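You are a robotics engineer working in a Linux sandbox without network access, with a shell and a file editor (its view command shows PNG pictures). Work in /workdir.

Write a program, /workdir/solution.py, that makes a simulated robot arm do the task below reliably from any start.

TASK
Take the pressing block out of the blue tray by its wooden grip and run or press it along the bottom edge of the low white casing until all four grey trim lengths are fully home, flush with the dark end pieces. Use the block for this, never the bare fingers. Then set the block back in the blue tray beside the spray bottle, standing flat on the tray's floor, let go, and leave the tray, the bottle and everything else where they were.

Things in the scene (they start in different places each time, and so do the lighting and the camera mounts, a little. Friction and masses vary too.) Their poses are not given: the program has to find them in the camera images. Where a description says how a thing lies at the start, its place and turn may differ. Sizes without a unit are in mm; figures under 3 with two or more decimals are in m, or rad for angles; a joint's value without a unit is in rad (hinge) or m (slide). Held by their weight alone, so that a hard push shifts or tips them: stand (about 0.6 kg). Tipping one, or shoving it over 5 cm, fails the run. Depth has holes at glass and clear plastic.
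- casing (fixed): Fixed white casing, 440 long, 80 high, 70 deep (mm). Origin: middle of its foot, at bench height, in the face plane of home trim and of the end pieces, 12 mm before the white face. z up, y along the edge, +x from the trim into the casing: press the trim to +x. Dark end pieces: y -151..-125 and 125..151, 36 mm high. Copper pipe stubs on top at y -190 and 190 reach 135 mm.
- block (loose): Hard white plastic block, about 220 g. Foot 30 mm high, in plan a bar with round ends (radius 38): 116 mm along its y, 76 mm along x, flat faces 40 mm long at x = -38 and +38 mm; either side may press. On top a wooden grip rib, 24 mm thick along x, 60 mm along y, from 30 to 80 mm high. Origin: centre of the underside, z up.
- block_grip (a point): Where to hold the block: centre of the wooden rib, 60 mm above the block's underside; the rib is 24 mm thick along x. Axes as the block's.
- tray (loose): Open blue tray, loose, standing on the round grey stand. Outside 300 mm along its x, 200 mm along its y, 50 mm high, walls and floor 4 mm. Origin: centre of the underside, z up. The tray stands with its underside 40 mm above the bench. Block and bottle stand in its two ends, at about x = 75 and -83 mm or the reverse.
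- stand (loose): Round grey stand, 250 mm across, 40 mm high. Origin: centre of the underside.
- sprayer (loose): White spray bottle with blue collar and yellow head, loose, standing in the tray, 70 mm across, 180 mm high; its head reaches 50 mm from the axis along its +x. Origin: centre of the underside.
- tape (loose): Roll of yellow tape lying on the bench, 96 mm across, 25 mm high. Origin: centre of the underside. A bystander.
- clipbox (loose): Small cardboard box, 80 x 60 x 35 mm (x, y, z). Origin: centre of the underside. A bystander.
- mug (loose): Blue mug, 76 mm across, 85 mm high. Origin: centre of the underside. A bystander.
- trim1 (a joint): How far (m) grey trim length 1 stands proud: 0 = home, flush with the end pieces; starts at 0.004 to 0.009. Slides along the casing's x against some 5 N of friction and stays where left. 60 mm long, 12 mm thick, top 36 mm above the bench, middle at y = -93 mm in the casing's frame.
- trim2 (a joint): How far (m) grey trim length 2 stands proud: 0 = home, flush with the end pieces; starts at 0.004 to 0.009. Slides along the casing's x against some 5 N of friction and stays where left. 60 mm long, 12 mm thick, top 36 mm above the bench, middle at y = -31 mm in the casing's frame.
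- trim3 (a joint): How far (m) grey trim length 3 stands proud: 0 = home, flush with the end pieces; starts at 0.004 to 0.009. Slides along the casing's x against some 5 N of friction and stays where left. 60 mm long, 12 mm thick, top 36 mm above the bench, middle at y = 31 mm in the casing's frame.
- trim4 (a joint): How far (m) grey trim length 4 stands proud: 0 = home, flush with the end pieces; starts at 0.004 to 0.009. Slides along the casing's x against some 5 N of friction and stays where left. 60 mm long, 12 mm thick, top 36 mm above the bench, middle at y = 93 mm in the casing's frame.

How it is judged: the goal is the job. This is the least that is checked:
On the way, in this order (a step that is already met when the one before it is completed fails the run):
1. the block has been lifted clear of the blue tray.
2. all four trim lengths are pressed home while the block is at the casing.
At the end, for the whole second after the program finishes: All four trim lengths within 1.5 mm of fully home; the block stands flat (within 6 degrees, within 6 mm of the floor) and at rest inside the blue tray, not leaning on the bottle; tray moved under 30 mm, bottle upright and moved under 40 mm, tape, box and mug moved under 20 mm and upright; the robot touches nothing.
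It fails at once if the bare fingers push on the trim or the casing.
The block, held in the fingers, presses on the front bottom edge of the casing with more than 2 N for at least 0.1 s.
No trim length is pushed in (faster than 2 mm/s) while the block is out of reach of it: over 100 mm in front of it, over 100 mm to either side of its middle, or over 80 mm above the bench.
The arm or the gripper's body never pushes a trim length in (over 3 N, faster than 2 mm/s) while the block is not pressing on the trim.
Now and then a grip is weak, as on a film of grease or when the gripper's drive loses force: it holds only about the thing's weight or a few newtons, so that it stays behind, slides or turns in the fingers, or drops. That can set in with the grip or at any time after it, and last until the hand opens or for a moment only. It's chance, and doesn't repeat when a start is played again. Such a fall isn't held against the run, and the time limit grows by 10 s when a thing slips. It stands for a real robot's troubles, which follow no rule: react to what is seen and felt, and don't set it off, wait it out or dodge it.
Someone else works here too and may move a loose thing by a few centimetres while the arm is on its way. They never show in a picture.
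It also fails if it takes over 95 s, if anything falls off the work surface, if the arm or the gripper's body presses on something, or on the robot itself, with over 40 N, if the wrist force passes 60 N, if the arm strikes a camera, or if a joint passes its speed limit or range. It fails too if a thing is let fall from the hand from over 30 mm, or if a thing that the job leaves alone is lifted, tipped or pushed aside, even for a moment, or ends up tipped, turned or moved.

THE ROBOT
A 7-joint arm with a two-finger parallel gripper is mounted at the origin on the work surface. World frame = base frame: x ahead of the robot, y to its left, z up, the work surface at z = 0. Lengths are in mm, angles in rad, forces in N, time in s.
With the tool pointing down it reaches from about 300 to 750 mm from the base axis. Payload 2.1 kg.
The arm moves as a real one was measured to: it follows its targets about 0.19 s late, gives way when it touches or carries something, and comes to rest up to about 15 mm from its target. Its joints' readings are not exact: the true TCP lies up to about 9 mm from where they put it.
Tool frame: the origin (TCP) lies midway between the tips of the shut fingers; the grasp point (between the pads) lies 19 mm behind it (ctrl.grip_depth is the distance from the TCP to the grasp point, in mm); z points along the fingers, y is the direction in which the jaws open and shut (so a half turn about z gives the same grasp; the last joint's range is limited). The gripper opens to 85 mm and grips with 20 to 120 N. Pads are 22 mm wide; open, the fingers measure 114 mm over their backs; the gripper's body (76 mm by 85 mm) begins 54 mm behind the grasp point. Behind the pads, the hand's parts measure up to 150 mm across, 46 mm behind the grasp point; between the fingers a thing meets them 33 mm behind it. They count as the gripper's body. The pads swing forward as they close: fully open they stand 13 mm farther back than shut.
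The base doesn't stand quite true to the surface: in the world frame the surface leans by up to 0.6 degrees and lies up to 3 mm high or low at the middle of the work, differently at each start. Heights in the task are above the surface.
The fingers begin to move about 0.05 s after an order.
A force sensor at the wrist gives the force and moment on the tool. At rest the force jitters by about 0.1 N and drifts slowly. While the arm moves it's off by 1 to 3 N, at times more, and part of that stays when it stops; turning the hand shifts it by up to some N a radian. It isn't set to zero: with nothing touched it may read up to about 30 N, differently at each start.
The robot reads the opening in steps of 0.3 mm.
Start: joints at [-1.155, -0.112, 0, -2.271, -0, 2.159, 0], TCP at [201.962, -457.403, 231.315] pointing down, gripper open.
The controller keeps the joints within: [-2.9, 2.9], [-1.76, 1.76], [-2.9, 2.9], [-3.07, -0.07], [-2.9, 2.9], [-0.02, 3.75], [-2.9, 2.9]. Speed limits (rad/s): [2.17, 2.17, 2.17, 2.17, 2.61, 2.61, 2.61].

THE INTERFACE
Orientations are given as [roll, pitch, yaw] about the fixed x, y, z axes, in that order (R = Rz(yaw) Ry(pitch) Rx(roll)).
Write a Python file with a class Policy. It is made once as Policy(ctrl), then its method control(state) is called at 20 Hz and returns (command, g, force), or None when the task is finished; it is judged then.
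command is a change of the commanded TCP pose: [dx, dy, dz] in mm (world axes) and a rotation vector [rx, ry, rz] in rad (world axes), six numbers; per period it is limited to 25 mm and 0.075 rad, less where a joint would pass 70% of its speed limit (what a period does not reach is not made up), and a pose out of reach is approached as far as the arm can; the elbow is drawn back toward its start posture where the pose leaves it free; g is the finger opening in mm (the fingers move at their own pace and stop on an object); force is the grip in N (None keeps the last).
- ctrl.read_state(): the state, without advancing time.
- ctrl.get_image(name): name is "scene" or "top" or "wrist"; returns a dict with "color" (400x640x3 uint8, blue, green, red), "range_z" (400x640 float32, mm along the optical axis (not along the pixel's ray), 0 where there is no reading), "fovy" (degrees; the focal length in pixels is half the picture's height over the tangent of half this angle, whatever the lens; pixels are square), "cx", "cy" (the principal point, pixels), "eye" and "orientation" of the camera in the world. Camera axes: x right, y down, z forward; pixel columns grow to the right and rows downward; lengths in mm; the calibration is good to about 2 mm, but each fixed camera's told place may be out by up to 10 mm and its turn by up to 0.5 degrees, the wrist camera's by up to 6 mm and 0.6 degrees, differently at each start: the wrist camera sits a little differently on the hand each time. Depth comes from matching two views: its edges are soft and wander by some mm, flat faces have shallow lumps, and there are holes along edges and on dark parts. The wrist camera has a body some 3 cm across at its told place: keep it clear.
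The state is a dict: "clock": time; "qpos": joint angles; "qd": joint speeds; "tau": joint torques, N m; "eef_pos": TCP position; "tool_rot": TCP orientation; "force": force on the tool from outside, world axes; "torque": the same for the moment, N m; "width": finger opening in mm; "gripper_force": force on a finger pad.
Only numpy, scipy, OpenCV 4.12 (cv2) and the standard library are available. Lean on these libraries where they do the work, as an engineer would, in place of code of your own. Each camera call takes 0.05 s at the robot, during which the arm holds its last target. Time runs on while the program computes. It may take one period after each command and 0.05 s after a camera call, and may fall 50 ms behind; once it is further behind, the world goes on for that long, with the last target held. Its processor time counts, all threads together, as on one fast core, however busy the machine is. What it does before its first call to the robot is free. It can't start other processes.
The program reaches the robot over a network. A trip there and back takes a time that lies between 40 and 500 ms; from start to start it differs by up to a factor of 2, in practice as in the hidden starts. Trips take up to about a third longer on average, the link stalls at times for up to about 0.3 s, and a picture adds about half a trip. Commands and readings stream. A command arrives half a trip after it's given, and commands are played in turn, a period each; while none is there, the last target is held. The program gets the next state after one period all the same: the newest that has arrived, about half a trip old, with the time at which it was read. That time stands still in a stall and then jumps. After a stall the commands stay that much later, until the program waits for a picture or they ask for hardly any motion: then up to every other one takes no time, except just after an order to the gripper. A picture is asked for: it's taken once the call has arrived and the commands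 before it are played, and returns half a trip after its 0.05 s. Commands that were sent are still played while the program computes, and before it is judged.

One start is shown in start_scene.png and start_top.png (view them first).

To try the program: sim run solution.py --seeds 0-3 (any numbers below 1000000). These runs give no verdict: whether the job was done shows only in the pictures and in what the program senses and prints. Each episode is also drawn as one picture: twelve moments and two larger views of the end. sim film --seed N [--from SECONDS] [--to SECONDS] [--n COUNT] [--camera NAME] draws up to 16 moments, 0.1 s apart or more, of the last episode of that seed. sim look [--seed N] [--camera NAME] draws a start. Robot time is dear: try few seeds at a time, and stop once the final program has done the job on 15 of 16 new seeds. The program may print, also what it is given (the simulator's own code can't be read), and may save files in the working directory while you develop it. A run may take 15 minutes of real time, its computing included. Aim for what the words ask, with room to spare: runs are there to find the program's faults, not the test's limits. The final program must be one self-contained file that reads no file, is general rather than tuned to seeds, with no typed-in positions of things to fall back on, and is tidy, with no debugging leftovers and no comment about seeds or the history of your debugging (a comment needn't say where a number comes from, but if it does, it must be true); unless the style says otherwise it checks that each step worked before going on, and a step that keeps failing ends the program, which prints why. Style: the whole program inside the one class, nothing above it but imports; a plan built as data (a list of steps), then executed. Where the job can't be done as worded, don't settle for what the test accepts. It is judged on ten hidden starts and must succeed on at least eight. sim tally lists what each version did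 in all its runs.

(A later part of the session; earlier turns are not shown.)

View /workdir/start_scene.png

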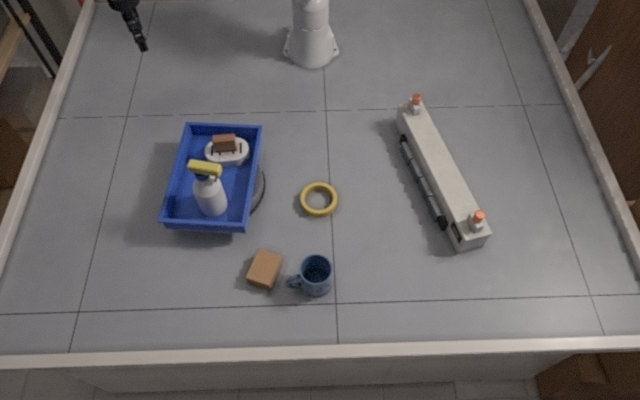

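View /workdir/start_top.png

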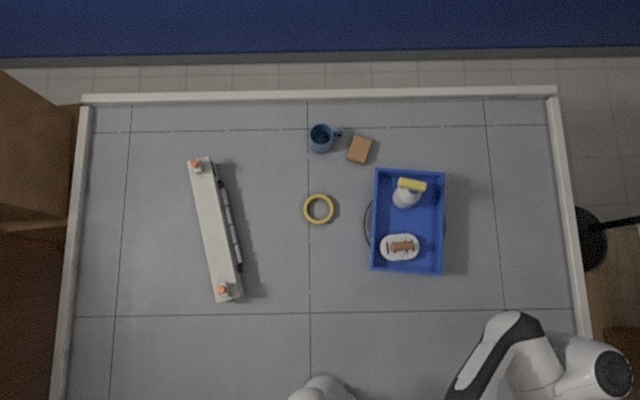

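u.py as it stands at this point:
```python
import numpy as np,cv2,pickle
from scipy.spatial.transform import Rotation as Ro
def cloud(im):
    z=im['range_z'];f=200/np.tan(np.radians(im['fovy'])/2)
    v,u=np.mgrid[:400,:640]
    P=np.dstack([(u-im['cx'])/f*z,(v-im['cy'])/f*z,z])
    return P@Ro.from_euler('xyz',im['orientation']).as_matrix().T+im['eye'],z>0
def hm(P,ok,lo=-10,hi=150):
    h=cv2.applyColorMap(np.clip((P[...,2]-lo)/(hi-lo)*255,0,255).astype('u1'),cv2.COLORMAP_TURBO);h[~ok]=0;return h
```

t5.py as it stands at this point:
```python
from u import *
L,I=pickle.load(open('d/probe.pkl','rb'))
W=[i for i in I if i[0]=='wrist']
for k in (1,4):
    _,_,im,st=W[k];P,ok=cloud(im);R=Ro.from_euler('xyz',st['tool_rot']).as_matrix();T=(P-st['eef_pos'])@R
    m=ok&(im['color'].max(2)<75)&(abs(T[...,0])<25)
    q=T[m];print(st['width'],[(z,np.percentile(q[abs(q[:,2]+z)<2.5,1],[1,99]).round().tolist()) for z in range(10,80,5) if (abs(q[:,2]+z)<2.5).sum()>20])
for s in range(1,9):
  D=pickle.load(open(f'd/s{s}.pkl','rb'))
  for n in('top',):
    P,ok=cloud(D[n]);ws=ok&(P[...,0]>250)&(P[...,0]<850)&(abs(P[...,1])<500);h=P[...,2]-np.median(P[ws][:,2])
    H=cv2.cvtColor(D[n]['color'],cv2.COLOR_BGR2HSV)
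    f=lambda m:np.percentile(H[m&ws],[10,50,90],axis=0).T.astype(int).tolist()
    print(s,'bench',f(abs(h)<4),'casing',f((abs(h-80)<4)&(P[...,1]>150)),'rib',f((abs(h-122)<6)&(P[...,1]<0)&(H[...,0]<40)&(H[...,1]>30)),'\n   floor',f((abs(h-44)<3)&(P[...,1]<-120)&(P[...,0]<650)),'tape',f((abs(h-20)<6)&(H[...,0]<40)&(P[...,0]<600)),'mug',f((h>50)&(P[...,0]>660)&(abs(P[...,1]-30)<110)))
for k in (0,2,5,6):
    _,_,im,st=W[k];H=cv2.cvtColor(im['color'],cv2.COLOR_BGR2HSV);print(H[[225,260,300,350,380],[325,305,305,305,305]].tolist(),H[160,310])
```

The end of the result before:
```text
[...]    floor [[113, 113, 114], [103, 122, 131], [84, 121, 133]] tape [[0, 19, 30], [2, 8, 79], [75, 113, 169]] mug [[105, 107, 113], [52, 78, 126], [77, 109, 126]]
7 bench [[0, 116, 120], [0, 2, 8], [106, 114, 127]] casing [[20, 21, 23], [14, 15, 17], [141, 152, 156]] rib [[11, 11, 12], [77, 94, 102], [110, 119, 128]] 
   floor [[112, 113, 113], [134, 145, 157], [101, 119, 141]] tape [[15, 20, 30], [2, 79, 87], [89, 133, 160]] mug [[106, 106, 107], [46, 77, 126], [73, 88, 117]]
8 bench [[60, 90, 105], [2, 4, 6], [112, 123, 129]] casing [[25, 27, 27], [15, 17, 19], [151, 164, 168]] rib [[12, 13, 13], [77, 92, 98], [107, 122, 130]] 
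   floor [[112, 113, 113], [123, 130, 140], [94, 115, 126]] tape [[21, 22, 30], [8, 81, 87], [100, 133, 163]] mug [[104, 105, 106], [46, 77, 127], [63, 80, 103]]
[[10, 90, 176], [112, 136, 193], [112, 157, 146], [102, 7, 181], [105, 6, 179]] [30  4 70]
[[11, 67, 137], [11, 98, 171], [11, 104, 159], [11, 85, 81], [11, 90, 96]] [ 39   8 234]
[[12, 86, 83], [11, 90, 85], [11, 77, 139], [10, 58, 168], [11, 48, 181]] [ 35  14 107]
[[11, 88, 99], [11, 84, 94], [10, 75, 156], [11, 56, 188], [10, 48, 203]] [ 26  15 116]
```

```bash
cd /workdir; cat > t5.py <<'E'
from u import *
L,I=pickle.load(open('d/probe.pkl','rb'))
W=[i for i in I if i[0]=='wrist'];o=[]
for k in (0,1,4):
    _,_,im,st=W[k];P,ok=cloud(im);R=Ro.from_euler('xyz',st['tool_rot']).as_matrix();T=(P-st['eef_pos'])@R
    z=im['range_z'];k3=np.ones((3,3),'u1');g=cv2.dilate(z,k3)-cv2.erode(np.where(ok,z,1e4).astype('f4'),k3)
    m=ok&(g<5)&(abs(T[...,0])<40)&(abs(T[...,1])<79)&(T[...,2]<15)&(T[...,2]>-95)
    a=np.zeros((440,640,3),'u1');a[::40]=70;a[:,::40]=70;a[400]=a[:,320]=(0,0,200);q=T[m][:,1:]*4+[320,400];q=q[q[:,1]<440].astype(int);a[q[:,1],q[:,0]]=255;o.append(a)
cv2.imwrite('m.png',np.hstack(o))
E
python3 t5.py
```

View /workdir/m.png

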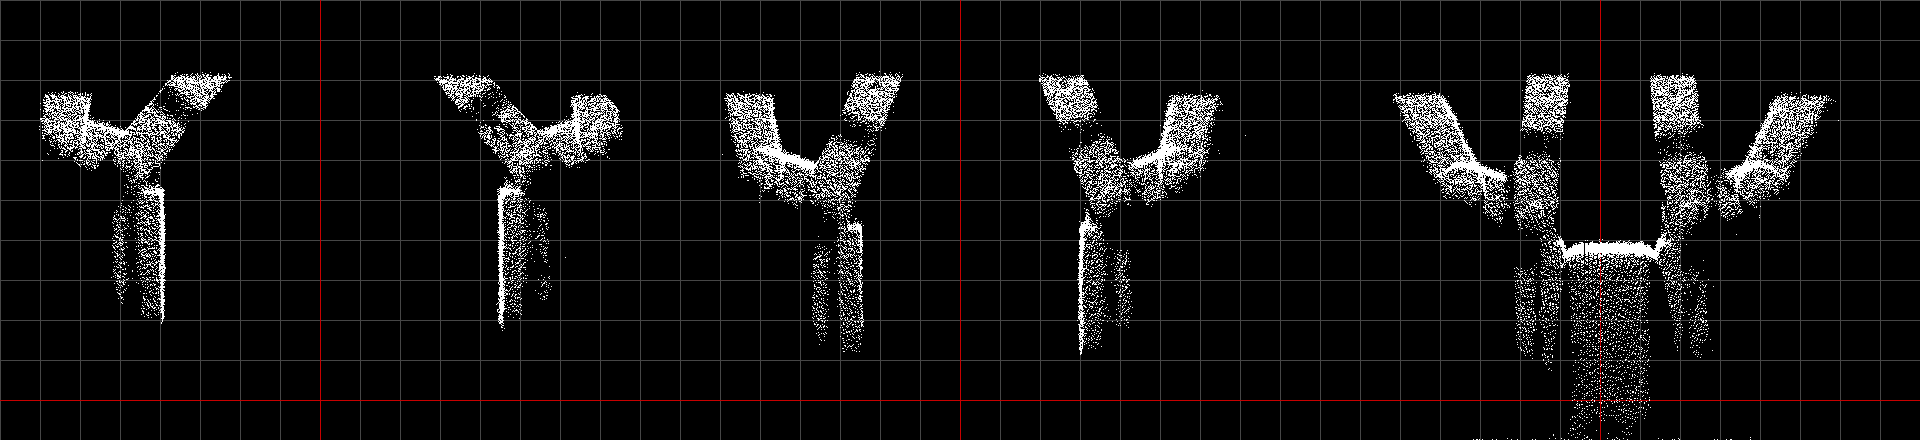

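```bash
cd /workdir; cat > solution.py <<'E'
from collections import deque
from itertools import product
from types import SimpleNamespace

import cv2
import numpy as np
from scipy.interpolate import PchipInterpolator
from scipy.optimize import least_squares
from scipy.spatial.transform import Rotation, Slerp


class Policy:
    """Takes the block from the tray, presses the four trim lengths home, puts it back.

    Units are mm, rad, N and s. Poses are 4x4 matrices. The fixed cameras give the rough
    layout; whatever is done close to a thing is measured again with the wrist camera.
    Steps and motions are generators that yield one command per control period.
    """

    PERIOD = 0.05
    ATTEMPTS = 4

    GRIP_FORCE = 100.0
    GRIP_HEIGHT = 60.0
    OPENING = 50.0
    BLOCK_RADIUS = 38.0

    TRIM_Y = (-93.0, -31.0, 31.0, 93.0)
    TRIM_TOP = 36.0
    FACE_X = 12.0            # the white face, in the casing's frame
    STANDOFF = 16.0          # block face to the home plane, before and after a press
    PRESS_FORCE = 20.0       # enough for a length and its neighbour together
    FLUSH = 1.2              # the most a length may measure proud
    TILT = np.radians(15.0)  # lifts the block's back over a low bystander
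    MARGIN = 5.0             # wanted between the block's underside and a bystander

    TRAY_FLOOR = 44.0
    TRAY_SPOT = 75.0
    CARRY_HEIGHT = 120.0     # block underside: above the tray's rim and the mug
    SAFE_HEIGHT = 275.0      # TCP: above the bottle

    class Fault(Exception):
        """A step did not work and may be tried again."""

    def __init__(self, ctrl):
        self.ctrl = ctrl
        self.state = None
        self.history = deque(maxlen=8)
        self.program = self.execute(self.make_plan())
        self.target = None       # commanded TCP pose
        self.goal = None         # TCP pose that the target is meant to produce
        self.opening = 85.0
        self.lag = 0.6           # from a command to seeing it carried out
        self.benches = {}        # bench plane as each camera sees it
        self.casing = self.casing_from_top = self.tray = None
        self.block = None        # where the block was last known to be
        self.hold = None         # block in the tool frame, None while not held
        self.first_hold = None   # the same, as it was when the fingers closed
        self.jaw_offset = 0.0    # the wrist camera's sideways error, learnt from a grip
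        self.obstacles = np.zeros((0, 3))
        self.push_depth = 25.0

    def control(self, state):
        self.state = state
        self.history.append(state)
        if self.target is None:
            self.target = self.goal = self.tool()
        command = next(self.program, None)
        return None if command is None else (command, self.opening, self.GRIP_FORCE)

    # ------------------------------------------------------------------ plan

    def make_plan(self):
        def step(name, action, *args, needs_block=False):
            return SimpleNamespace(name=name, action=action, args=args, needs_block=needs_block)

        return [
            step("survey the bench", self.survey),
            step("take the block", self.take_block),
            step("carry it to the casing", self.go_to_casing, needs_block=True),
            *[step(f"press trim {i + 1}", self.press, i, needs_block=True) for i in range(4)],
            step("check the trim", self.check_trim, needs_block=True),
            step("put the block back", self.stow_block),
        ]

    def execute(self, plan):
        for step in plan:
            if not (yield from self.attempt(step)):
                if self.hold is not None and step is not plan[-1]:
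                    yield from self.attempt(plan[-1])
                print(f"Stopped: could not {step.name}.")
                return
        print("Done: the trim is home and the block is back in the tray.")

    def attempt(self, step):
        """Runs a step until it works, taking the block up again if it was lost."""
        for _ in range(self.ATTEMPTS):
            try:
                if step.needs_block and self.hold is None:
                    yield from self.take_block()
                    yield from self.go_to_casing()
                yield from step.action(*step.args)
                return True
            except self.Fault as fault:
                print(f"{self.state['clock']:.1f} s, {step.name}: {fault}")
                yield from self.settle()
        return False

    # ----------------------------------------------------------------- steps

    def survey(self):
        view = self.look("top")
        self.tray = self.find_tray(view)
        self.casing = self.casing_from_top = self.find_casing(view)
        self.block = self.find_block(view, self.tray)
        if self.block is None:
            raise self.Fault("the block is not in sight")
        if self.local(self.tray, self.block[:3, 3])[0] < 0:
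            self.tray = self.tray @ self.pose(yaw=np.pi)
        yield np.zeros(6)

    def take_block(self):
        if self.hold is not None:
            yield from self.set_down_nearby()
        yield from self.search_block()
        yield from self.grasp_block()

    def search_block(self):
        """Looks down on the block from above the bottle's height."""
        self.opening = self.OPENING
        for camera in (None, "scene", "top"):
            guess = self.find_block(self.look(camera), self.block) if camera else self.block
            if guess is None:
                continue
            over = self.pose([*guess[:2, 3], self.SAFE_HEIGHT], roll=np.pi,
                             yaw=self.yaw_of(self.grasp_pose(guess)))
            start = self.raised(self.goal, self.SAFE_HEIGHT - 25)
            yield from self.move([start, over], speed=420)
            view = self.look("wrist")
            self.tray = self.refine_tray(view)
            found = self.find_block(view, guess)
            if found is not None:
                self.block = found
                return view
        raise self.Fault("the block is not in sight")

    def grasp_block(self):
        """Closes in on the rib, grips it, lifts it and checks that it came along."""
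        for back in (60.0, 0.0):
            for _ in range(3):
                if self.tilt_of(self.block) > np.radians(35):
                    raise self.Fault("the block has fallen over")
                yield from self.move([self.grasp_pose(self.block, back)],
                                     speed=200 if back else 90, limit=9)
                yield from self.correct(3.0)
                self.block, last = self.sight_block(self.look("wrist")), self.block
                if np.linalg.norm((self.block - last)[:3, 3]) < (12 if back else 5):
                    break
                yield from self.move([self.shifted(self.goal, z=60.0 - back)])
            else:
                raise self.Fault("the block does not stay in one place")
        self.opening = 0.0
        yield from self.pause(self.lag + 0.2)
        if not 19 < self.state["width"] < 29:
            self.opening = self.OPENING
            yield from self.pause(self.lag)
            raise self.Fault("the fingers did not close on the rib")
        self.block = self.sight_block(self.look("wrist"))
        self.hold = self.first_hold = np.linalg.inv(self.tool()) @ self.block
        if self.hold[0, 1] < 0:
            self.hold = self.first_hold = self.hold @ self.pose(yaw=np.pi)
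        self.jaw_offset = np.clip(self.hold[1, 3], -5, 5)
        yield from self.lift_block()

    def lift_block(self):
        block = self.held_block()
        away = np.zeros(3)
        if self.local(self.casing, block[:3, 3])[0] > -self.BLOCK_RADIUS - self.STANDOFF:
            away = -8 * self.casing[:3, 0]
        yield from self.carry([self.shifted(block, *away[:2], 25),
                               self.raised(self.shifted(block, *away[:2]), self.CARRY_HEIGHT + 10)])
        yield from self.look_at_grip()

    def go_to_casing(self):
        """Carries the block to a viewpoint in front of the trim and measures the casing."""
        block = self.held_block()
        route = [self.raised(block, self.CARRY_HEIGHT)]
        if self.over_tray(block):
            self.obstacles = self.find_obstacles(self.look("top"), self.casing_from_top)
            route.append(self.tray_gate(block))
        yield from self.carry(route + [self.viewpoint(-45 * self.outward())], speed=380)
        view = self.look("wrist")
        self.casing = self.refine_casing(view, first=True)
        yield from self.look_at_grip(view)
        self.note_obstacles(view)

    def press(self, index):
        """Presses one length until it stops, and checks where and how hard it stopped."""
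        home = self.choose_press(index)
        ready = self.shifted(home, x=-self.STANDOFF)
        yield from self.approach(ready)
        rest, inward = self.state["force"], self.casing[:3, 0]
        for _ in range(4):
            yield from self.carry([self.at_casing(self.shifted(home, x=self.push_depth))],
                                  speed=70, limit=38, pressing=True)
            force = (rest - self.state["force"]) @ inward
            if force > 0.85 * self.PRESS_FORCE:
                break
            self.push_depth = min(self.push_depth * min(self.PRESS_FORCE / max(force, 1), 1.7), 75)
        short = self.local(self.at_casing(home), self.held_block()[:3, 3])
        self.push_depth *= np.clip(self.PRESS_FORCE / max(force, 1), 0.5, 1.1)
        yield from self.carry([self.at_casing(ready)], speed=150, limit=np.inf, wait=False)
        if force <= 0.85 * self.PRESS_FORCE or abs(short[0]) > 5:
            raise self.Fault(f"the press ended {abs(short[0]):.1f} mm from home at {force:.0f} N")

    def check_trim(self):
        """Measures every length from above and presses again any that stands proud."""
        yield from self.carry([self.raised(self.held_block_goal(), 70),
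                               self.viewpoint(5 * self.outward())])
        view = self.look("wrist")
        self.casing = self.refine_casing(view)
        proud = self.measure_trim(view)
        print("Trim proud by (mm):", np.round(proud, 1))
        if np.all(proud < self.FLUSH):
            return
        yield from self.look_at_grip(view)
        for index in np.flatnonzero(~(proud < self.FLUSH)):
            yield from self.press(index)
        raise self.Fault("not all lengths were flush; pressed them again")

    def stow_block(self):
        """Stands the block in the tray's free end, lets go and checks how it stands."""
        if self.hold is None:
            view = yield from self.search_block()
            if self.is_stowed(view):
                return
            yield from self.grasp_block()
        block = self.held_block()
        hover = self.tray_spot(self.CARRY_HEIGHT)
        route = [self.raised(block, self.CARRY_HEIGHT)]
        if not self.over_tray(block):
            route.append(self.tray_gate(hover))
        yield from self.carry(route + [hover], speed=380)
        view = self.look("wrist")
        self.tray = self.refine_tray(view)
        self.update_hold(view)
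        yield from self.set_down(self.tray_spot(self.TRAY_FLOOR))
        view = self.look("wrist")
        self.tray = self.refine_tray(view)
        self.block = self.sight_block(view)
        if not self.is_stowed(view):
            raise self.Fault("the block does not stand flat and free in the tray")

    # ------------------------------------------------------ handling the block

    def approach(self, ready):
        """Brings the block to a pose in the casing's frame, over whatever is in the way."""
        now = np.linalg.inv(self.casing) @ self.held_block_goal()
        ready = self.facing(ready, now)
        wanted = min(self.clearance(now), self.clearance(ready), self.MARGIN) - 1
        for height in (0.0, 55.0, self.CARRY_HEIGHT):
            route = [self.raised(now, height), self.raised(ready, height)]
            if height == 0 and now[2, 3] > 50:
                continue
            if all(self.clearance(p) > wanted for p in self.path(route, np.linspace(0, 1, 8))):
                break
        yield from self.carry([self.at_casing(p) for p in route], limit=np.inf if height == 0 else 30)
        if height:
            yield from self.look_at_casing()
            yield from self.carry([self.at_casing(route[-1])], wait=False)
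            yield from self.correct(3.0)
            yield from self.carry([self.at_casing(ready)], speed=80, limit=8)
        yield from self.look_at_casing()
        yield from self.carry([self.at_casing(ready)], wait=False)
        tight = self.clearance(ready) < 2 * self.MARGIN or self.tilt_of(ready) > 0.1
        yield from self.correct(1.5 if tight else 4.0)

    def look_at_casing(self):
        view = self.look("wrist")
        self.casing = self.refine_casing(view)
        yield from self.look_at_grip(view)

    def look_at_grip(self, view=None):
        """Sets the block down and raises a fault if the grip is weak or has slipped."""
        self.update_hold(view or self.look("wrist"))
        change = np.linalg.inv(self.first_hold) @ self.hold
        slipped = np.linalg.norm(change[:3, 3]) > 5 or self.tilt_of(change) > np.radians(5)
        if slipped or self.grip_is_weak():
            yield from self.set_down_nearby()
            raise self.Fault("the block slipped in the fingers" if slipped else "the grip is weak")

    def update_hold(self, view):
        self.check_held()
        expected = self.held_block()
        found = self.find_block(view, expected)
        if found is not None and np.linalg.norm((found - expected)[:3, 3]) < 60:
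            self.hold = np.linalg.inv(self.tool()) @ self.facing(found, expected)

    def check_held(self):
        if self.hold is not None and self.state["width"] < 15:
            self.block, self.hold = self.held_block(), None
            raise self.Fault("the block is out of the fingers")

    def grip_is_weak(self):
        return self.state["gripper_force"] < 0.4 * self.GRIP_FORCE or self.state["width"] > 28

    def set_down_nearby(self):
        """Stands the block on the nearest free place, so that it can be gripped anew."""
        block = self.held_block()
        if self.over_tray(block):
            spot = self.tray_spot(self.TRAY_FLOOR)
        else:
            now = np.linalg.inv(self.casing) @ block
            nearest = -self.BLOCK_RADIUS - self.STANDOFF - 4
            spots = [self.pose([min(now[0, 3], nearest) + dx, now[1, 3] + dy, 0])
                     for dx in np.arange(-60, 61, 20.0) for dy in np.arange(-175, 176, 25.0)]
            spot = self.at_casing(min(
                (p for p in spots if p[0, 3] <= nearest),
                key=lambda p: np.linalg.norm((p - now)[:2, 3])
                + 100 * max(0, self.MARGIN - self.clearance(p))))
        if np.linalg.norm((spot - block)[:2, 3]) > 15:
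            height = max(block[2, 3], spot[2, 3] + 50)
            yield from self.carry([self.raised(block, height), self.raised(spot, height)], wait=False)
        yield from self.set_down(spot)

    def set_down(self, spot):
        """Lowers the block until it bears on the surface, lets go and draws back."""
        above = self.shifted(spot, z=min(15, max(0, (self.held_block() - spot)[2, 3])))
        over = self.raised(above, self.held_block_goal()[2, 3] - 20)
        yield from self.carry([over, above], speed=130, limit=9)
        self.update_hold(self.look("wrist"))
        yield from self.carry([above], wait=False)
        yield from self.correct(4.0)
        rest = self.state["force"][2]
        for depth in (8.0, 14.0, 20.0):
            yield from self.carry([self.shifted(spot, z=-depth)], speed=50, limit=25)
            gap = (self.held_block() - spot)[2, 3]
            if self.state["force"][2] - rest > 3 or gap < -1:
                break
        if gap > 12:
            yield from self.carry([self.shifted(spot, z=60)], limit=np.inf)
            raise self.Fault("the block met something above its place")
        yield from self.move([self.shifted(self.goal, z=max(0, depth + gap - 5))], limit=np.inf)
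        self.block, self.hold = self.held_block(), None
        self.opening = self.OPENING
        yield from self.pause(0.5)
        yield from self.move([self.goal @ self.pose([0, 0, -85])], limit=np.inf)

    # ---------------------------------------------------------------- places

    def grasp_pose(self, block, back=0.0):
        """TCP pose for the rib; of the two that fit, the one kinder to the last joint."""
        tool = block @ self.pose([0, 0, self.GRIP_HEIGHT - self.ctrl.grip_depth + back],
                                 roll=np.pi, yaw=np.pi / 2)
        easy_yaw = np.arctan2(block[1, 3], block[0, 3]) - 0.6
        if np.cos(self.yaw_of(tool) - easy_yaw) < 0:
            tool = tool @ self.pose(yaw=np.pi)
        return tool @ self.pose([0, -self.jaw_offset, 0])

    def held_block(self):
        return self.tool() @ self.hold

    def held_block_goal(self):
        return self.goal @ self.hold

    def at_casing(self, pose):
        return self.casing @ pose

    def outward(self):
        """+1 if the casing's y leads away from the camera's side of the hand, else -1."""
        return np.sign(self.casing[:3, 1] @ self.grasp_pose(self.casing)[:3, 0])

    def viewpoint(self, y):
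        return self.at_casing(self.pose([-90, y, self.CARRY_HEIGHT + 5]))

    def tray_spot(self, height):
        return self.tray @ self.pose([self.TRAY_SPOT, 0, height])

    def tray_gate(self, block):
        """A waypoint beside the tray, so that the block crosses the rim clear of the bottle."""
        side = np.sign(self.local(self.tray, self.casing[:3, 3])[1])
        along = self.local(self.tray, block[:3, 3])[0]
        gate = self.tray @ self.pose([along, 130 * side, self.CARRY_HEIGHT + 5])
        halfway = self.path([self.facing(gate, block), self.facing(self.casing, block)], [0.25])[0]
        gate[:3, :3] = halfway[:3, :3]
        return gate

    def over_tray(self, block):
        return np.all(np.abs(self.local(self.tray, block[:3, 3])[:2]) < (160, 110))

    def choose_press(self, index):
        """Block pose, in the casing's frame, with its face on a length that is home.

        Flat, low and central is best; the block moves along the length or tilts over a
        bystander as far as it must to keep clear of it.
        """
        stances = [(0.0, 10.0)] + [(self.TILT, edge) for edge in (18.0, 20.5, 23.0, 25.5, 28.0)]
        options = []
        for (tilt, edge), shift in product(stances, (0, -14, 14, -28, 28, -40, 40)):
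            x = -(self.TRIM_TOP - edge) * np.tan(tilt) - self.BLOCK_RADIUS * np.cos(tilt)
            z = edge + self.BLOCK_RADIUS * np.sin(tilt)
            home = self.pose([x, self.TRIM_Y[index] + shift, z], pitch=tilt)
            room = min(self.clearance(home), self.clearance(self.shifted(home, x=-self.STANDOFF)))
            options.append((3 * max(0, self.MARGIN - room) + 0.4 * edge + 0.07 * abs(shift), home))
        return min(options, key=lambda option: option[0])[1]

    def clearance(self, block):
        """Room from a block pose in the casing's frame to the bystanders.

        Sideways room counts for less than room below, since it is known less well.
        """
        points = self.local(block, self.obstacles)
        return np.maximum(0.45 * self.outline_distance(points), -points[:, 2]).min(initial=50.0)

    # ---------------------------------------------------------------- motion

    def carry(self, block_route, **options):
        """Moves the held block through poses, either way round about its z."""
        block, route = self.held_block_goal(), []
        for pose in block_route[:-1]:
            block = self.facing(pose, block)
            route.append(block)
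        route.append(self.facing(block_route[-1], self.grasp_pose(block_route[-1]) @ self.hold))
        yield from self.move([p @ np.linalg.inv(self.hold) for p in route], **options)

    def move(self, route, speed=250.0, limit=15.0, wait=True, pressing=False):
        """Moves the TCP smoothly through poses; backs off if the force changes by over limit."""
        route = [self.goal] + route
        offset = self.target[:3, 3] - self.goal[:3, 3]
        twist = self.target[:3, :3] @ self.goal[:3, :3].T
        length = sum(self.separation(a, b) for a, b in zip(route, route[1:]))
        count = int(np.ceil(max(1.5 * length / speed, np.sqrt(length / 150)) / self.PERIOD))
        phase = np.arange(1, count + 1) / max(count, 1)
        rest, start = self.state["force"], self.goal
        poses = self.path(route, phase * phase * (3 - 2 * phase)) if length > 0.1 else []

        def stream(goals):
            for goal in goals:
                target = goal.copy()
                target[:3, 3] += offset
                target[:3, :3] = twist @ goal[:3, :3]
                self.goal = goal
                yield self.command(target)

        def whole():
            yield from stream(poses)
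            if wait:
                yield from self.settle()

        for command in whole():
            yield command
            force = np.linalg.norm(self.state["force"] - rest)
            gave_way = pressing and (self.grip_is_weak() or self.past_home())
            if force > limit or gave_way:
                here = self.tool()
                back = (start - here)[:3, 3]
                back *= min(1, 15 / max(np.linalg.norm(back), 1e-6))
                retreat = [self.goal, start if pressing else self.shifted(here, *back)]
                steps = max(3, int(self.separation(*retreat) / 12))
                yield from stream(self.path(retreat, np.arange(1, steps + 1) / steps))
                raise self.Fault("the grip gave way" if gave_way else f"met {force:.0f} N on the way")
            self.check_held()

    def past_home(self):
        return self.local(self.casing, self.tool()[:3, 3])[0] > -self.BLOCK_RADIUS + 14

    def correct(self, tolerance):
        """Offsets the target until the arm, which sags and sticks, stands at its goal."""
        for _ in range(3):
            tool = self.tool()
            error = (self.goal - tool)[:3, 3]
            turn = self.goal[:3, :3] @ tool[:3, :3].T
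            if np.linalg.norm(error) < tolerance and self.angle_of(turn) < np.radians(1.2):
                return
            if np.linalg.norm(error) > 30:
                raise self.Fault("the arm cannot get to its goal")
            target = self.shifted(self.target, *error)
            target[:3, :3] = turn @ target[:3, :3]
            for pose in self.path([self.target, target], [1 / 3, 2 / 3, 1]):
                yield self.command(pose)
            yield from self.settle()

    def command(self, target):
        turn = Rotation.from_matrix(target[:3, :3] @ self.target[:3, :3].T).as_rotvec()
        command = np.r_[(target - self.target)[:3, 3], turn]
        self.target = target
        return command

    def pause(self, duration):
        for _ in range(round(duration / self.PERIOD)):
            yield np.zeros(6)

    def settle(self):
        """Waits until the commands given so far have been played and the arm is still."""
        ready = self.state["clock"] + self.lag
        for _ in range(60):
            yield np.zeros(6)
            earlier = [s for s in self.history if s["clock"] < self.state["clock"] - 0.09]
            if self.state["clock"] > ready and earlier and np.linalg.norm(
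                    self.state["eef_pos"] - earlier[-1]["eef_pos"]) < 0.6:
                return

    # ---------------------------------------------------------------- vision

    def look(self, camera):
        """A picture as world points with their colours and their heights above the bench."""
        asked = self.state["clock"]
        image = self.ctrl.get_image(camera)
        self.state = self.ctrl.read_state()
        self.lag = 0.7 * self.lag + 0.3 * np.clip(0.25 + 0.67 * (self.state["clock"] - asked), 0.4, 0.9)
        depth, kernel = image["range_z"], np.ones((3, 3), np.uint8)
        jump = cv2.dilate(depth, kernel) - cv2.erode(np.where(depth > 0, depth, np.inf), kernel)
        rows, cols = np.nonzero((depth > 0) & (jump < 0.04 * depth))
        if camera == "wrist":
            rows, cols = rows[(rows + cols) % 2 == 0], cols[(rows + cols) % 2 == 0]
        focal = depth.shape[0] / 2 / np.tan(np.radians(image["fovy"]) / 2)
        rays = np.c_[(cols - image["cx"]) / focal, (rows - image["cy"]) / focal, np.ones(len(rows))]
        rotation = Rotation.from_euler("xyz", image["orientation"]).as_matrix()
        points = (rays * depth[rows, cols, None]) @ rotation.T + image["eye"]
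        keep = (np.hypot(points[:, 0], points[:, 1]) < 950) & (points[:, 0] > 100) & (points[:, 2] > -40)
        points, rows, cols = points[keep], rows[keep], cols[keep]
        hue, saturation, value = cv2.cvtColor(image["color"], cv2.COLOR_BGR2HSV)[rows, cols].T
        bench = self.benches[camera] = self.fit_bench(points[saturation < 40], camera)
        return SimpleNamespace(
            points=points, rows=rows, cols=cols, shape=depth.shape, eye=image["eye"],
            bench=bench, height=(points - bench[:3, 3]) @ bench[:3, 2], value=value,
            noise=1.0 if camera == "wrist" else 3.0,
            plain=saturation < 40, coloured=(saturation > 55) & (value > 35),
            wood=(hue >= 5) & (hue <= 17) & (saturation >= 40) & (value > 30),
            blue=(hue >= 108) & (hue <= 122) & (saturation > 70))

    def fit_bench(self, points, camera):
        """A frame on the bench with z along its normal."""
        points = points[np.abs(points[:, 2]) < 28][::7]
        if len(points) < 300:
            return self.benches.get(camera, np.eye(4))
        design = np.c_[points[:, :2], np.ones(len(points))]
        plane = np.array([0, 0, np.median(points[:, 2])])
        for band in (10, 5, 3):
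            near = np.abs(design @ plane - points[:, 2]) < band
            plane = np.linalg.lstsq(design[near], points[near, 2], rcond=None)[0]
        return self.pose([0, 0, plane[2]], roll=np.arctan(plane[1]), pitch=-np.arctan(plane[0]))

    def blobs(self, view, selected, least):
        """Point sets of the selection's connected patches, largest first."""
        mask = np.zeros(view.shape, np.uint8)
        mask[view.rows[selected], view.cols[selected]] = 1
        labels = cv2.connectedComponents(cv2.dilate(mask, np.ones((3, 3), np.uint8)))[1]
        labels = labels[view.rows[selected], view.cols[selected]]
        sizes, points = np.bincount(labels), view.points[selected]
        return [points[labels == i] for i in np.argsort(-sizes) if sizes[i] >= least]

    def rectangle(self, view, points):
        """Frame on the bench, x along the long side, and size of the points' enclosing box."""
        centre, size, angle = cv2.minAreaRect(self.local(view.bench, points)[:, :2].astype(np.float32))
        yaw = np.radians(angle) + (np.pi / 2 if size[1] > size[0] else 0)
        return view.bench @ self.pose([*centre, 0], yaw=yaw), sorted(size, reverse=True)

    def on_bench(self, view, frame):
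        """The frame, stood upright on the bench as this view sees it."""
        flat = np.linalg.inv(view.bench) @ frame
        return view.bench @ self.pose([*flat[:2, 3], 0], yaw=self.yaw_of(flat))

    def find_tray(self, view):
        for points in self.blobs(view, view.blue & (view.height > 35) & (view.height < 100), 800):
            frame, size = self.rectangle(view, points)
            if abs(size[0] - 300) < 70 and abs(size[1] - 200) < 70:
                self.tray = frame
                return self.refine_tray(view)
        raise self.Fault("the tray is not in sight")

    def refine_tray(self, view):
        """Fits the tray's outline to as much of its rim as shows."""
        frame = self.on_bench(view, self.tray)
        rim = self.local(frame, view.points[view.blue & (np.abs(view.height - 89) < 4 * view.noise)])
        rim = self.thinned(rim[np.all(np.abs(rim[:, :2]) < (210, 160), axis=1)], 500)
        if len(rim) < 150:
            return self.tray

        def residuals(x):
            points = self.local(self.pose([x[0], x[1], 0], yaw=x[2] / 100), rim)
            return np.r_[(np.abs(points[:, :2]) - (148, 98)).max(axis=1), 0.05 * x]

        x = np.zeros(3)
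        for scale in (20, 4):
            x = least_squares(residuals, x, loss="cauchy", f_scale=scale, max_nfev=15).x
        return frame @ self.pose([x[0], x[1], 0], yaw=x[2] / 100)

    def find_casing(self, view):
        """The long white top; its front is the side where the dark end pieces show."""
        for points in self.blobs(view, view.plain & (np.abs(view.height - 80) < 10), 1000):
            frame, size = self.rectangle(view, points)
            if abs(size[0] - 440) < 35 and abs(size[1] - 70) < 25:
                sides = [frame @ self.pose(yaw=yaw) @ self.pose([-self.FACE_X - 35, 0, 0])
                         for yaw in (np.pi / 2, -np.pi / 2)]
                return max(sides, key=lambda side: self.end_piece_area(view, side))
        raise self.Fault("the casing is not in sight")

    def end_piece_area(self, view, frame):
        x, y, z = self.local(frame, view.points).T
        there = (np.abs(x - 4) < 12) & (np.abs(np.abs(y) - 138) < 14) & (z > 10) & (z < 55)
        return np.count_nonzero(there & (view.value < 0.6 * np.median(view.value)))

    def refine_casing(self, view, first=False):
        """Corrects the casing's frame from the white face and, at first, the near end piece."""
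        frame = self.on_bench(view, self.casing)
        if self.local(frame, view.eye)[0] > -25:
            return frame
        x, y, z = self.local(frame, view.points[view.plain]).T
        face = (np.abs(x - self.FACE_X) < (40 if first else 8)) & (np.abs(y) < 190) & (z > 48) & (z < 72)
        if np.count_nonzero(face) < 60 or np.ptp(y[face]) < 60:
            if first:
                raise self.Fault("the casing's face is not in sight")
            return frame
        x, y = x[face], y[face]
        line = least_squares(lambda c: c[0] + c[1] * y / 100 - x, [np.median(x), 0], loss="cauchy").x
        frame = frame @ self.pose([line[0] - self.FACE_X, 0, 0], yaw=-np.arctan(line[1] / 100))
        if first:
            x, y, z = self.local(frame, view.points).T
            y = y * self.outward()
            ledge = (np.abs(x - 5) < 4) & (np.abs(z - self.TRIM_TOP) < 4) & (y > -190) & (y < -80)
            if np.count_nonzero(ledge) > 30:
                end = np.percentile(y[ledge], 1)
                frame = frame @ self.pose([0, np.clip(end + 150, -25, 25) * self.outward(), 0])
        return frame

    def measure_trim(self, view):
        """How far each length stands proud; NaN for one that is not seen."""
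        x, y, z = self.local(self.casing, view.points).T
        proud = np.full(4, np.nan)
        for index, middle in enumerate(self.TRIM_Y):
            band = np.abs(y - middle) < 22
            trim = band & (x > -14) & (x < 5) & (z > 10) & (z < 28)
            face = band & (np.abs(x - self.FACE_X) < 5) & (z > 48) & (z < 72)
            if min(np.count_nonzero(trim), np.count_nonzero(face)) >= 15:
                proud[index] = np.median(x[face]) - np.median(x[trim]) - self.FACE_X
        return proud

    def find_obstacles(self, view, casing):
        """Coloured things in front of the casing, as points in its frame."""
        points = self.local(casing, view.points[view.coloured & (view.height > 12) & (view.height < 95)])
        points = points[(points[:, 0] < -10) & (points[:, 0] > -260) & (np.abs(points[:, 1]) < 330)]
        points[:, 2] = np.maximum(points[:, 2], 25.0)  # the tape is the lowest of them
        if view.noise > 1:
            points[points[:, 2] < 31, 2] = 25.0
        return points[np.unique(np.round(points / 3), axis=0, return_index=True)[1]]

    def note_obstacles(self, view):
        self.obstacles = np.vstack([self.obstacles, self.find_obstacles(view, self.casing)])

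    def find_block(self, view, near):
        """Pose of the block whose model fits a wooden patch and the white foot around it."""
        patches = self.blobs(view, view.wood & (view.height > 45), 40 if view.noise > 1 else 150)
        patches.sort(key=lambda p: np.linalg.norm(p.mean(axis=0)[:2] - near[:2, 3]))
        for wood in patches[:4]:
            block = self.fit_block(view, wood)
            if block is not None:
                return block
        return None

    def sight_block(self, view):
        block = self.find_block(view, self.block)
        if block is None:
            raise self.Fault("lost sight of the block")
        return block

    def fit_block(self, view, wood):
        heights = self.local(view.bench, wood)[:, 2]
        top = np.percentile(heights, 75)
        block, size = self.rectangle(view, wood[heights > top - 18])
        if not 35 < size[0] < 85 or size[1] > 50:
            return None
        block = block @ self.pose([0, 0, top - 80], yaw=np.pi / 2)
        wood = self.thinned(wood, 250)
        white = view.points[view.plain & (view.value > 60)]
        white = self.thinned(white[np.linalg.norm(white - block[:3, 3], axis=1) < 90], 4000)
        for band in (12.0, 3.0 * view.noise):
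            rib, foot = self.local(block, wood), self.local(block, white)
            foot = foot[(self.outline_distance(foot) < band / 2) & (np.abs(foot[:, 2] - 30) < band)]
            foot = self.thinned(foot, 250)
            if len(foot) < 50:
                return None

            def adjusted(x):
                return self.pose(x[:3], *(x[3:] / 50))

            def residuals(x):
                change = adjusted(x)
                return np.r_[self.rib_distance(self.local(change, rib)),
                             self.foot_distance(self.local(change, foot)), 0.1 * x]

            fit = least_squares(residuals, np.zeros(6), loss="cauchy", f_scale=view.noise,
                                max_nfev=12, xtol=1e-3, ftol=1e-3)
            block = block @ adjusted(fit.x)
        on_rib = np.abs(fit.fun[:len(rib)]) < 2.5 * view.noise
        return block if on_rib.mean() > 0.7 else None

    def is_stowed(self, view):
        """Whether the block stands flat on the tray's floor, free of the bottle."""
        block = np.linalg.inv(self.tray) @ self.block
        around = self.local(self.block, view.points[view.plain])
        around = around[(around[:, 2] > 40) & (around[:, 2] < 70) & (self.rib_distance(around) > 12)]
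        return (np.all(np.abs(block[:2, 3]) < (112, 62)) and abs(block[2, 3] - self.TRAY_FLOOR) < 4
                and self.tilt_of(block) < np.radians(3.5)
                and np.count_nonzero(self.outline_distance(around) < 4) < 60)

    def outline_distance(self, points):
        return np.hypot(points[:, 0], np.maximum(np.abs(points[:, 1]) - 20, 0)) - self.BLOCK_RADIUS

    def foot_distance(self, points):
        return self.solid_distance(np.c_[self.outline_distance(points), np.abs(points[:, 2] - 15) - 15])

    def rib_distance(self, points):
        return self.solid_distance(np.abs(points - (0, 0, 55)) - (12, 30, 25))

    # -------------------------------------------------------------- geometry

    def tool(self):
        return self.pose(self.state["eef_pos"], *self.state["tool_rot"])

    @staticmethod
    def solid_distance(excess):
        """Signed distance to a solid, from how far a point exceeds each of its bounds."""
        return np.linalg.norm(np.maximum(excess, 0), axis=1) + np.minimum(excess.max(axis=1), 0)

    @staticmethod
    def pose(position=(0, 0, 0), roll=0.0, pitch=0.0, yaw=0.0):
        pose = np.eye(4)
        pose[:3, :3] = Rotation.from_euler("xyz", [roll, pitch, yaw]).as_matrix()
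        pose[:3, 3] = position
        return pose

    @staticmethod
    def shifted(pose, x=0.0, y=0.0, z=0.0):
        pose = pose.copy()
        pose[:3, 3] += (x, y, z)
        return pose

    def raised(self, pose, height):
        return self.shifted(pose, z=max(0.0, height - pose[2, 3]))

    def facing(self, block, like):
        """The block pose or its half turn, whichever is nearer to the other pose."""
        return block if block[:3, 0] @ like[:3, 0] >= 0 else block @ self.pose(yaw=np.pi)

    @staticmethod
    def local(frame, points):
        return (points - frame[:3, 3]) @ frame[:3, :3]

    @staticmethod
    def thinned(points, count):
        return points[::len(points) // count + 1]

    @staticmethod
    def yaw_of(pose):
        return np.arctan2(pose[1, 0], pose[0, 0])

    @staticmethod
    def tilt_of(pose):
        return np.arccos(np.clip(pose[2, 2], -1, 1))

    @staticmethod
    def angle_of(rotation):
        return Rotation.from_matrix(rotation).magnitude()

    def separation(self, a, b):
        """Distance between poses, a radian counting as 330 mm."""
        return max(np.linalg.norm((a - b)[:3, 3]), 330 * self.angle_of(a[:3, :3].T @ b[:3, :3]))

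    def path(self, route, fractions):
        """Poses at fractions of a smooth path through the route's poses."""
        knots = np.cumsum([0] + [self.separation(a, b) + 1e-3 for a, b in zip(route, route[1:])])
        route = np.array(route)
        where = np.clip(np.asarray(fractions) * knots[-1], 0, knots[-1])
        poses = np.tile(np.eye(4), (len(where), 1, 1))
        poses[:, :3, 3] = PchipInterpolator(knots, route[:, :3, 3])(where)
        poses[:, :3, :3] = Slerp(knots, Rotation.from_matrix(route[:, :3, :3]))(where).as_matrix()
        return poses
E
cat > off.py <<'E'
import pickle,time,sys,numpy as np
from solution import Policy
np.set_printoptions(suppress=True,precision=1,linewidth=200)
class C:
    grip_depth=18.7
    def get_image(s,n): return s.im
    def read_state(s): return s.st
def mk():
    c=C();return c,Policy(c)
def V(c,p,im,st,n):
    c.im,c.st,p.state=im,st,st;return p.look(n)
def S(T):
    from scipy.spatial.transform import Rotation as R
    return None if T is None else np.r_[T[:3,3],np.degrees(R.from_matrix(T[:3,:3]).as_euler('xyz'))]
if __name__=='__main__':
  for s in range(1,9):
    D=pickle.load(open(f'd/s{s}.pkl','rb'));c,p=mk()
    for n in('top','scene'):
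        t=time.time();v=V(c,p,D[n],D['st'],n)
        try:
            tr=p.find_tray(v);ca=p.find_casing(v)
        except Exception as e: print(e)
        b=p.find_block(v,tr)
        print(s,n,S(tr)[[0,1,5]],S(ca)[[0,1,5]],S(b),p.end_piece_area(v,ca),round(time.time()-t,2))
        if n=='top':
            p.obstacles=p.find_obstacles(v,ca);print('   ',len(p.obstacles),[S(p.choose_press(i))[[1,2,4]] for i in range(4)],time.time()-t)
  L,I=pickle.load(open('d/probe.pkl','rb'));c,p=mk()
  v=V(c,p,I[0][2],I[0][3],'top');p.tray=p.find_tray(v);p.casing=p.find_casing(v);b=p.find_block(v,p.tray)
  for n,tag,im,st in I:
    if n!='wrist':continue
    t=time.time();v=V(c,p,im,st,n);t1=time.time();b=p.find_block(v,b);t2=time.time()
    print(tag,S(v.bench)[2:5],S(b),S(np.linalg.inv(p.tool())@b),round(t1-t,3),round(t2-t1,3))
    if tag in('above','low','grasp','lift'): p.tray=p.refine_tray(v);p.block=b;print('   tray',S(p.tray),p.is_stowed(v))
    else: p.casing=p.refine_casing(v,tag=='carry');print('   casing',S(p.casing),p.measure_trim(v))
E
python3 off.py
```

```text
1 top [ 517.8 -169.6   10.8] [442.7 330.7 118.7] [ 587.3 -145.5   41.8   -1.    -1.3 -169.5] 78 0.13
    130 [array([-93.,  10.,   0.]), array([-31.,  10.,   0.]), array([31., 10.,  0.]), array([93., 10.,  0.])] 0.14901351928710938
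1 scene [ 534.5 -180.1   10.3] [458.7 315.7 119.3] [ 604.6 -156.4   41.8    0.2    0.8 -169.8] 156 0.11
2 top [ 598.4 -211.   178.5] [495.6 247.1  87.6] [ 521.  -200.4   50.5    0.1    2.1 -177.3] 93 0.1
    304 [array([-93.,  10.,   0.]), array([-31.,  10.,   0.]), array([31., 10.,  0.]), array([93., 10.,  0.])] 0.1089634895324707
2 scene [ 585.4 -204.7  178. ] [478.8 258.7  87.7] [ 503.9 -192.4   30.9   -1.6   -0.1 -176.9] 104 0.1
3 top [ 563.6 -234.6    5.9] [557.8 171.3  98.9] [ 636.4 -223.8   48.8   -0.6   -1.5 -162.2] 75 0.1
    516 [array([-93.,  10.,   0.]), array([-31.,  10.,   0.]), array([31., 10.,  0.]), array([93., 10.,  0.])] 0.1141209602355957
3 scene [ 566.9 -229.     7.3] [557.8 179.2  99.2] [ 637.8 -216.    35.4   -2.1    4.1 -167.7] 99 0.1
4 top [ 547.5 -195.6  177.7] [501.3 178.4  77.6] [ 623.6 -186.6   36.2   -2.4   -2.3  178.6] 99 0.09
    832 [array([-93. ,  27.8,  15. ]), array([-31.,  10.,   0.]), array([31., 10.,  0.]), array([93., 10.,  0.])] 0.11029577255249023
4 scene [ 553.7 -194.8  178.2] [499.3 178.9  78.3] [ 627.7 -185.3   54.1    0.9   -0.3  168.7] 78 0.1
5 top [ 468.4 -312.1  154.1] [615.8 124.   84.7] [ 393.4 -279.    37.1   -0.9   -0.2  168.4] 85 0.09
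    1179 [array([-93.,  10.,   0.]), array([-31.,  10.,   0.]), array([31., 10.,  0.]), array([93., 10.,  0.])] 0.11064887046813965
5 scene [ 475.4 -318.4  155.4] [611.4 121.   85.6] [ 395.6 -283.2   43.2   -2.7   -0.3  159.2] 119 0.1
6 top [ 600.2 -164.7    9.7] [441.5 266.  102.5] [ 517.4 -197.4   44.9    0.5   -1.9 -157.6] 92 0.09
    121 [array([-93.,  10.,   0.]), array([-31.,  10.,   0.]), array([31., 10.,  0.]), array([93., 10.,  0.])] 0.10323882102966309
6 scene [ 609.7 -161.6    9.5] [448.5 266.7 102.4] [ 526.  -195.1   46.2   -1.1   -0.9 -160.8] 151 0.1
7 top [ 576.6 -204.4    9.1] [588.  194.1  85.6] [ 650.2 -198.7   44.7    1.4   -1.6 -169.9] 75 0.09
    498 [array([-93.,  10.,   0.]), array([-31.,  10.,   0.]), array([31., 10.,  0.]), array([93., 10.,  0.])] 0.10552453994750977
7 scene [ 571.8 -196.9    8.7] [583.6 202.6  85.1] [ 641.2 -192.5   43.5   -0.6    0.9 -173.5] 90 0.11
8 top [ 616.  -212.9    9.7] [545.1 181.5  96.8] [ 689.4 -213.4   46.3    0.2    0.6 -170.9] 37 0.1
    509 [array([-93.,  10.,   0.]), array([-31.,  10.,   0.]), array([31., 10.,  0.]), array([93., 10.,  0.])] 0.11803460121154785
8 scene [ 627.  -212.    10.2] [552.1 182.7  96.6] [ 698.1 -214.7   37.6    1.1    0.5 -172.5] 97 0.1
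above [ 6.  -1.2 -0. ] [ 599.6 -170.    52.6    0.7   -0.2 -172. ] [  24.   -10.3  227.4 -179.7    0.    88.1] 0.031 0.025
   tray [ 528.5 -195.4   10.    -1.1    0.2   11.5] True
low [ 5.1 -1.1 -0. ] [ 597.  -167.5   51.8    0.9   -0.1 -169.2] [  22.9   -6.3   96.8 -179.3   -0.1   85.9] 0.037 0.019
   tray [ 529.2 -191.3    9.    -1.1    0.2   11.8] True
grasp [ 4.5 -1.1 -0. ] [ 599.6 -166.1   51.     0.8   -0.3 -169.8] [   0.5   -1.2   41.6 -179.6    0.1   91.2] 0.029 0.021
   tray [ 528.5 -191.1    8.4   -1.     0.2   11.9] False
grasp [ 4.4 -1.1 -0. ] [ 595.3 -167.    50.9    0.5   -0.2 -169.6] [   0.2    3.7   41.9 -179.9    0.1   90.9] 0.028 0.023
   tray [ 528.8 -191.2    8.4   -1.1    0.2   11.9] True
lift [ 4.8 -1.1 -0. ] [ 595.5 -168.4  128.5    0.8    0.  -172.4] [   0.3    3.7   41.9 -179.9    0.    93.6] 0.028 0.021
   tray [ 528.8 -193.2    9.    -1.1    0.2   12. ] False
carry [ 3.5 -0.1 -0.7] [474.5 272.7 137.9  -0.2   0.1 116.3] [  0.3   2.7  41.9 179.8  -0.1 -87.4] 0.032 0.025
   casing [467.4 317.    8.6  -0.5   0.5 120.4] [nan nan nan nan]
lower [ 3.  -0.1 -0.6] [476.8 272.1  41.5  -0.4  -0.2 119.6] [  -0.3    3.6   41.8 -179.7    0.4  -90.5] 0.028 0.03
   casing [466.7 318.4   7.1  -0.4   0.4 120.2] [nan nan nan 8.6]
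press [ 3.4 -0.  -0.5] [472.2 294.9  42.9  -0.    1.2 119.1] [  -2.5    0.9   41.6 -177.9    0.4  -89.6] 0.034 0.024
   casing [466.7 318.4   7.5  -0.4   0.3 120.2] [nan nan nan nan]
back [ 3.3 -0.1 -0.6] [482.4 277.5  42.3  -0.6  -0.  119. ] [  -1.6    3.6   41.6 -178.6    0.4  -90.7] 0.031 0.028
   casing [466.7 318.3   7.6  -0.5   0.4 120.3] [nan nan 0.3 8.4]
up [ 2.3 -0.1 -0.7] [540.3 307.7  63.4   0.8   0.5 116.6] [  -1.7    1.    41.7 -178.5   -0.   -88.5] 0.031 0.03
   casing [467.9 316.3   7.4  -0.6   0.5 120.2] [nan nan 0.1 nan]
```

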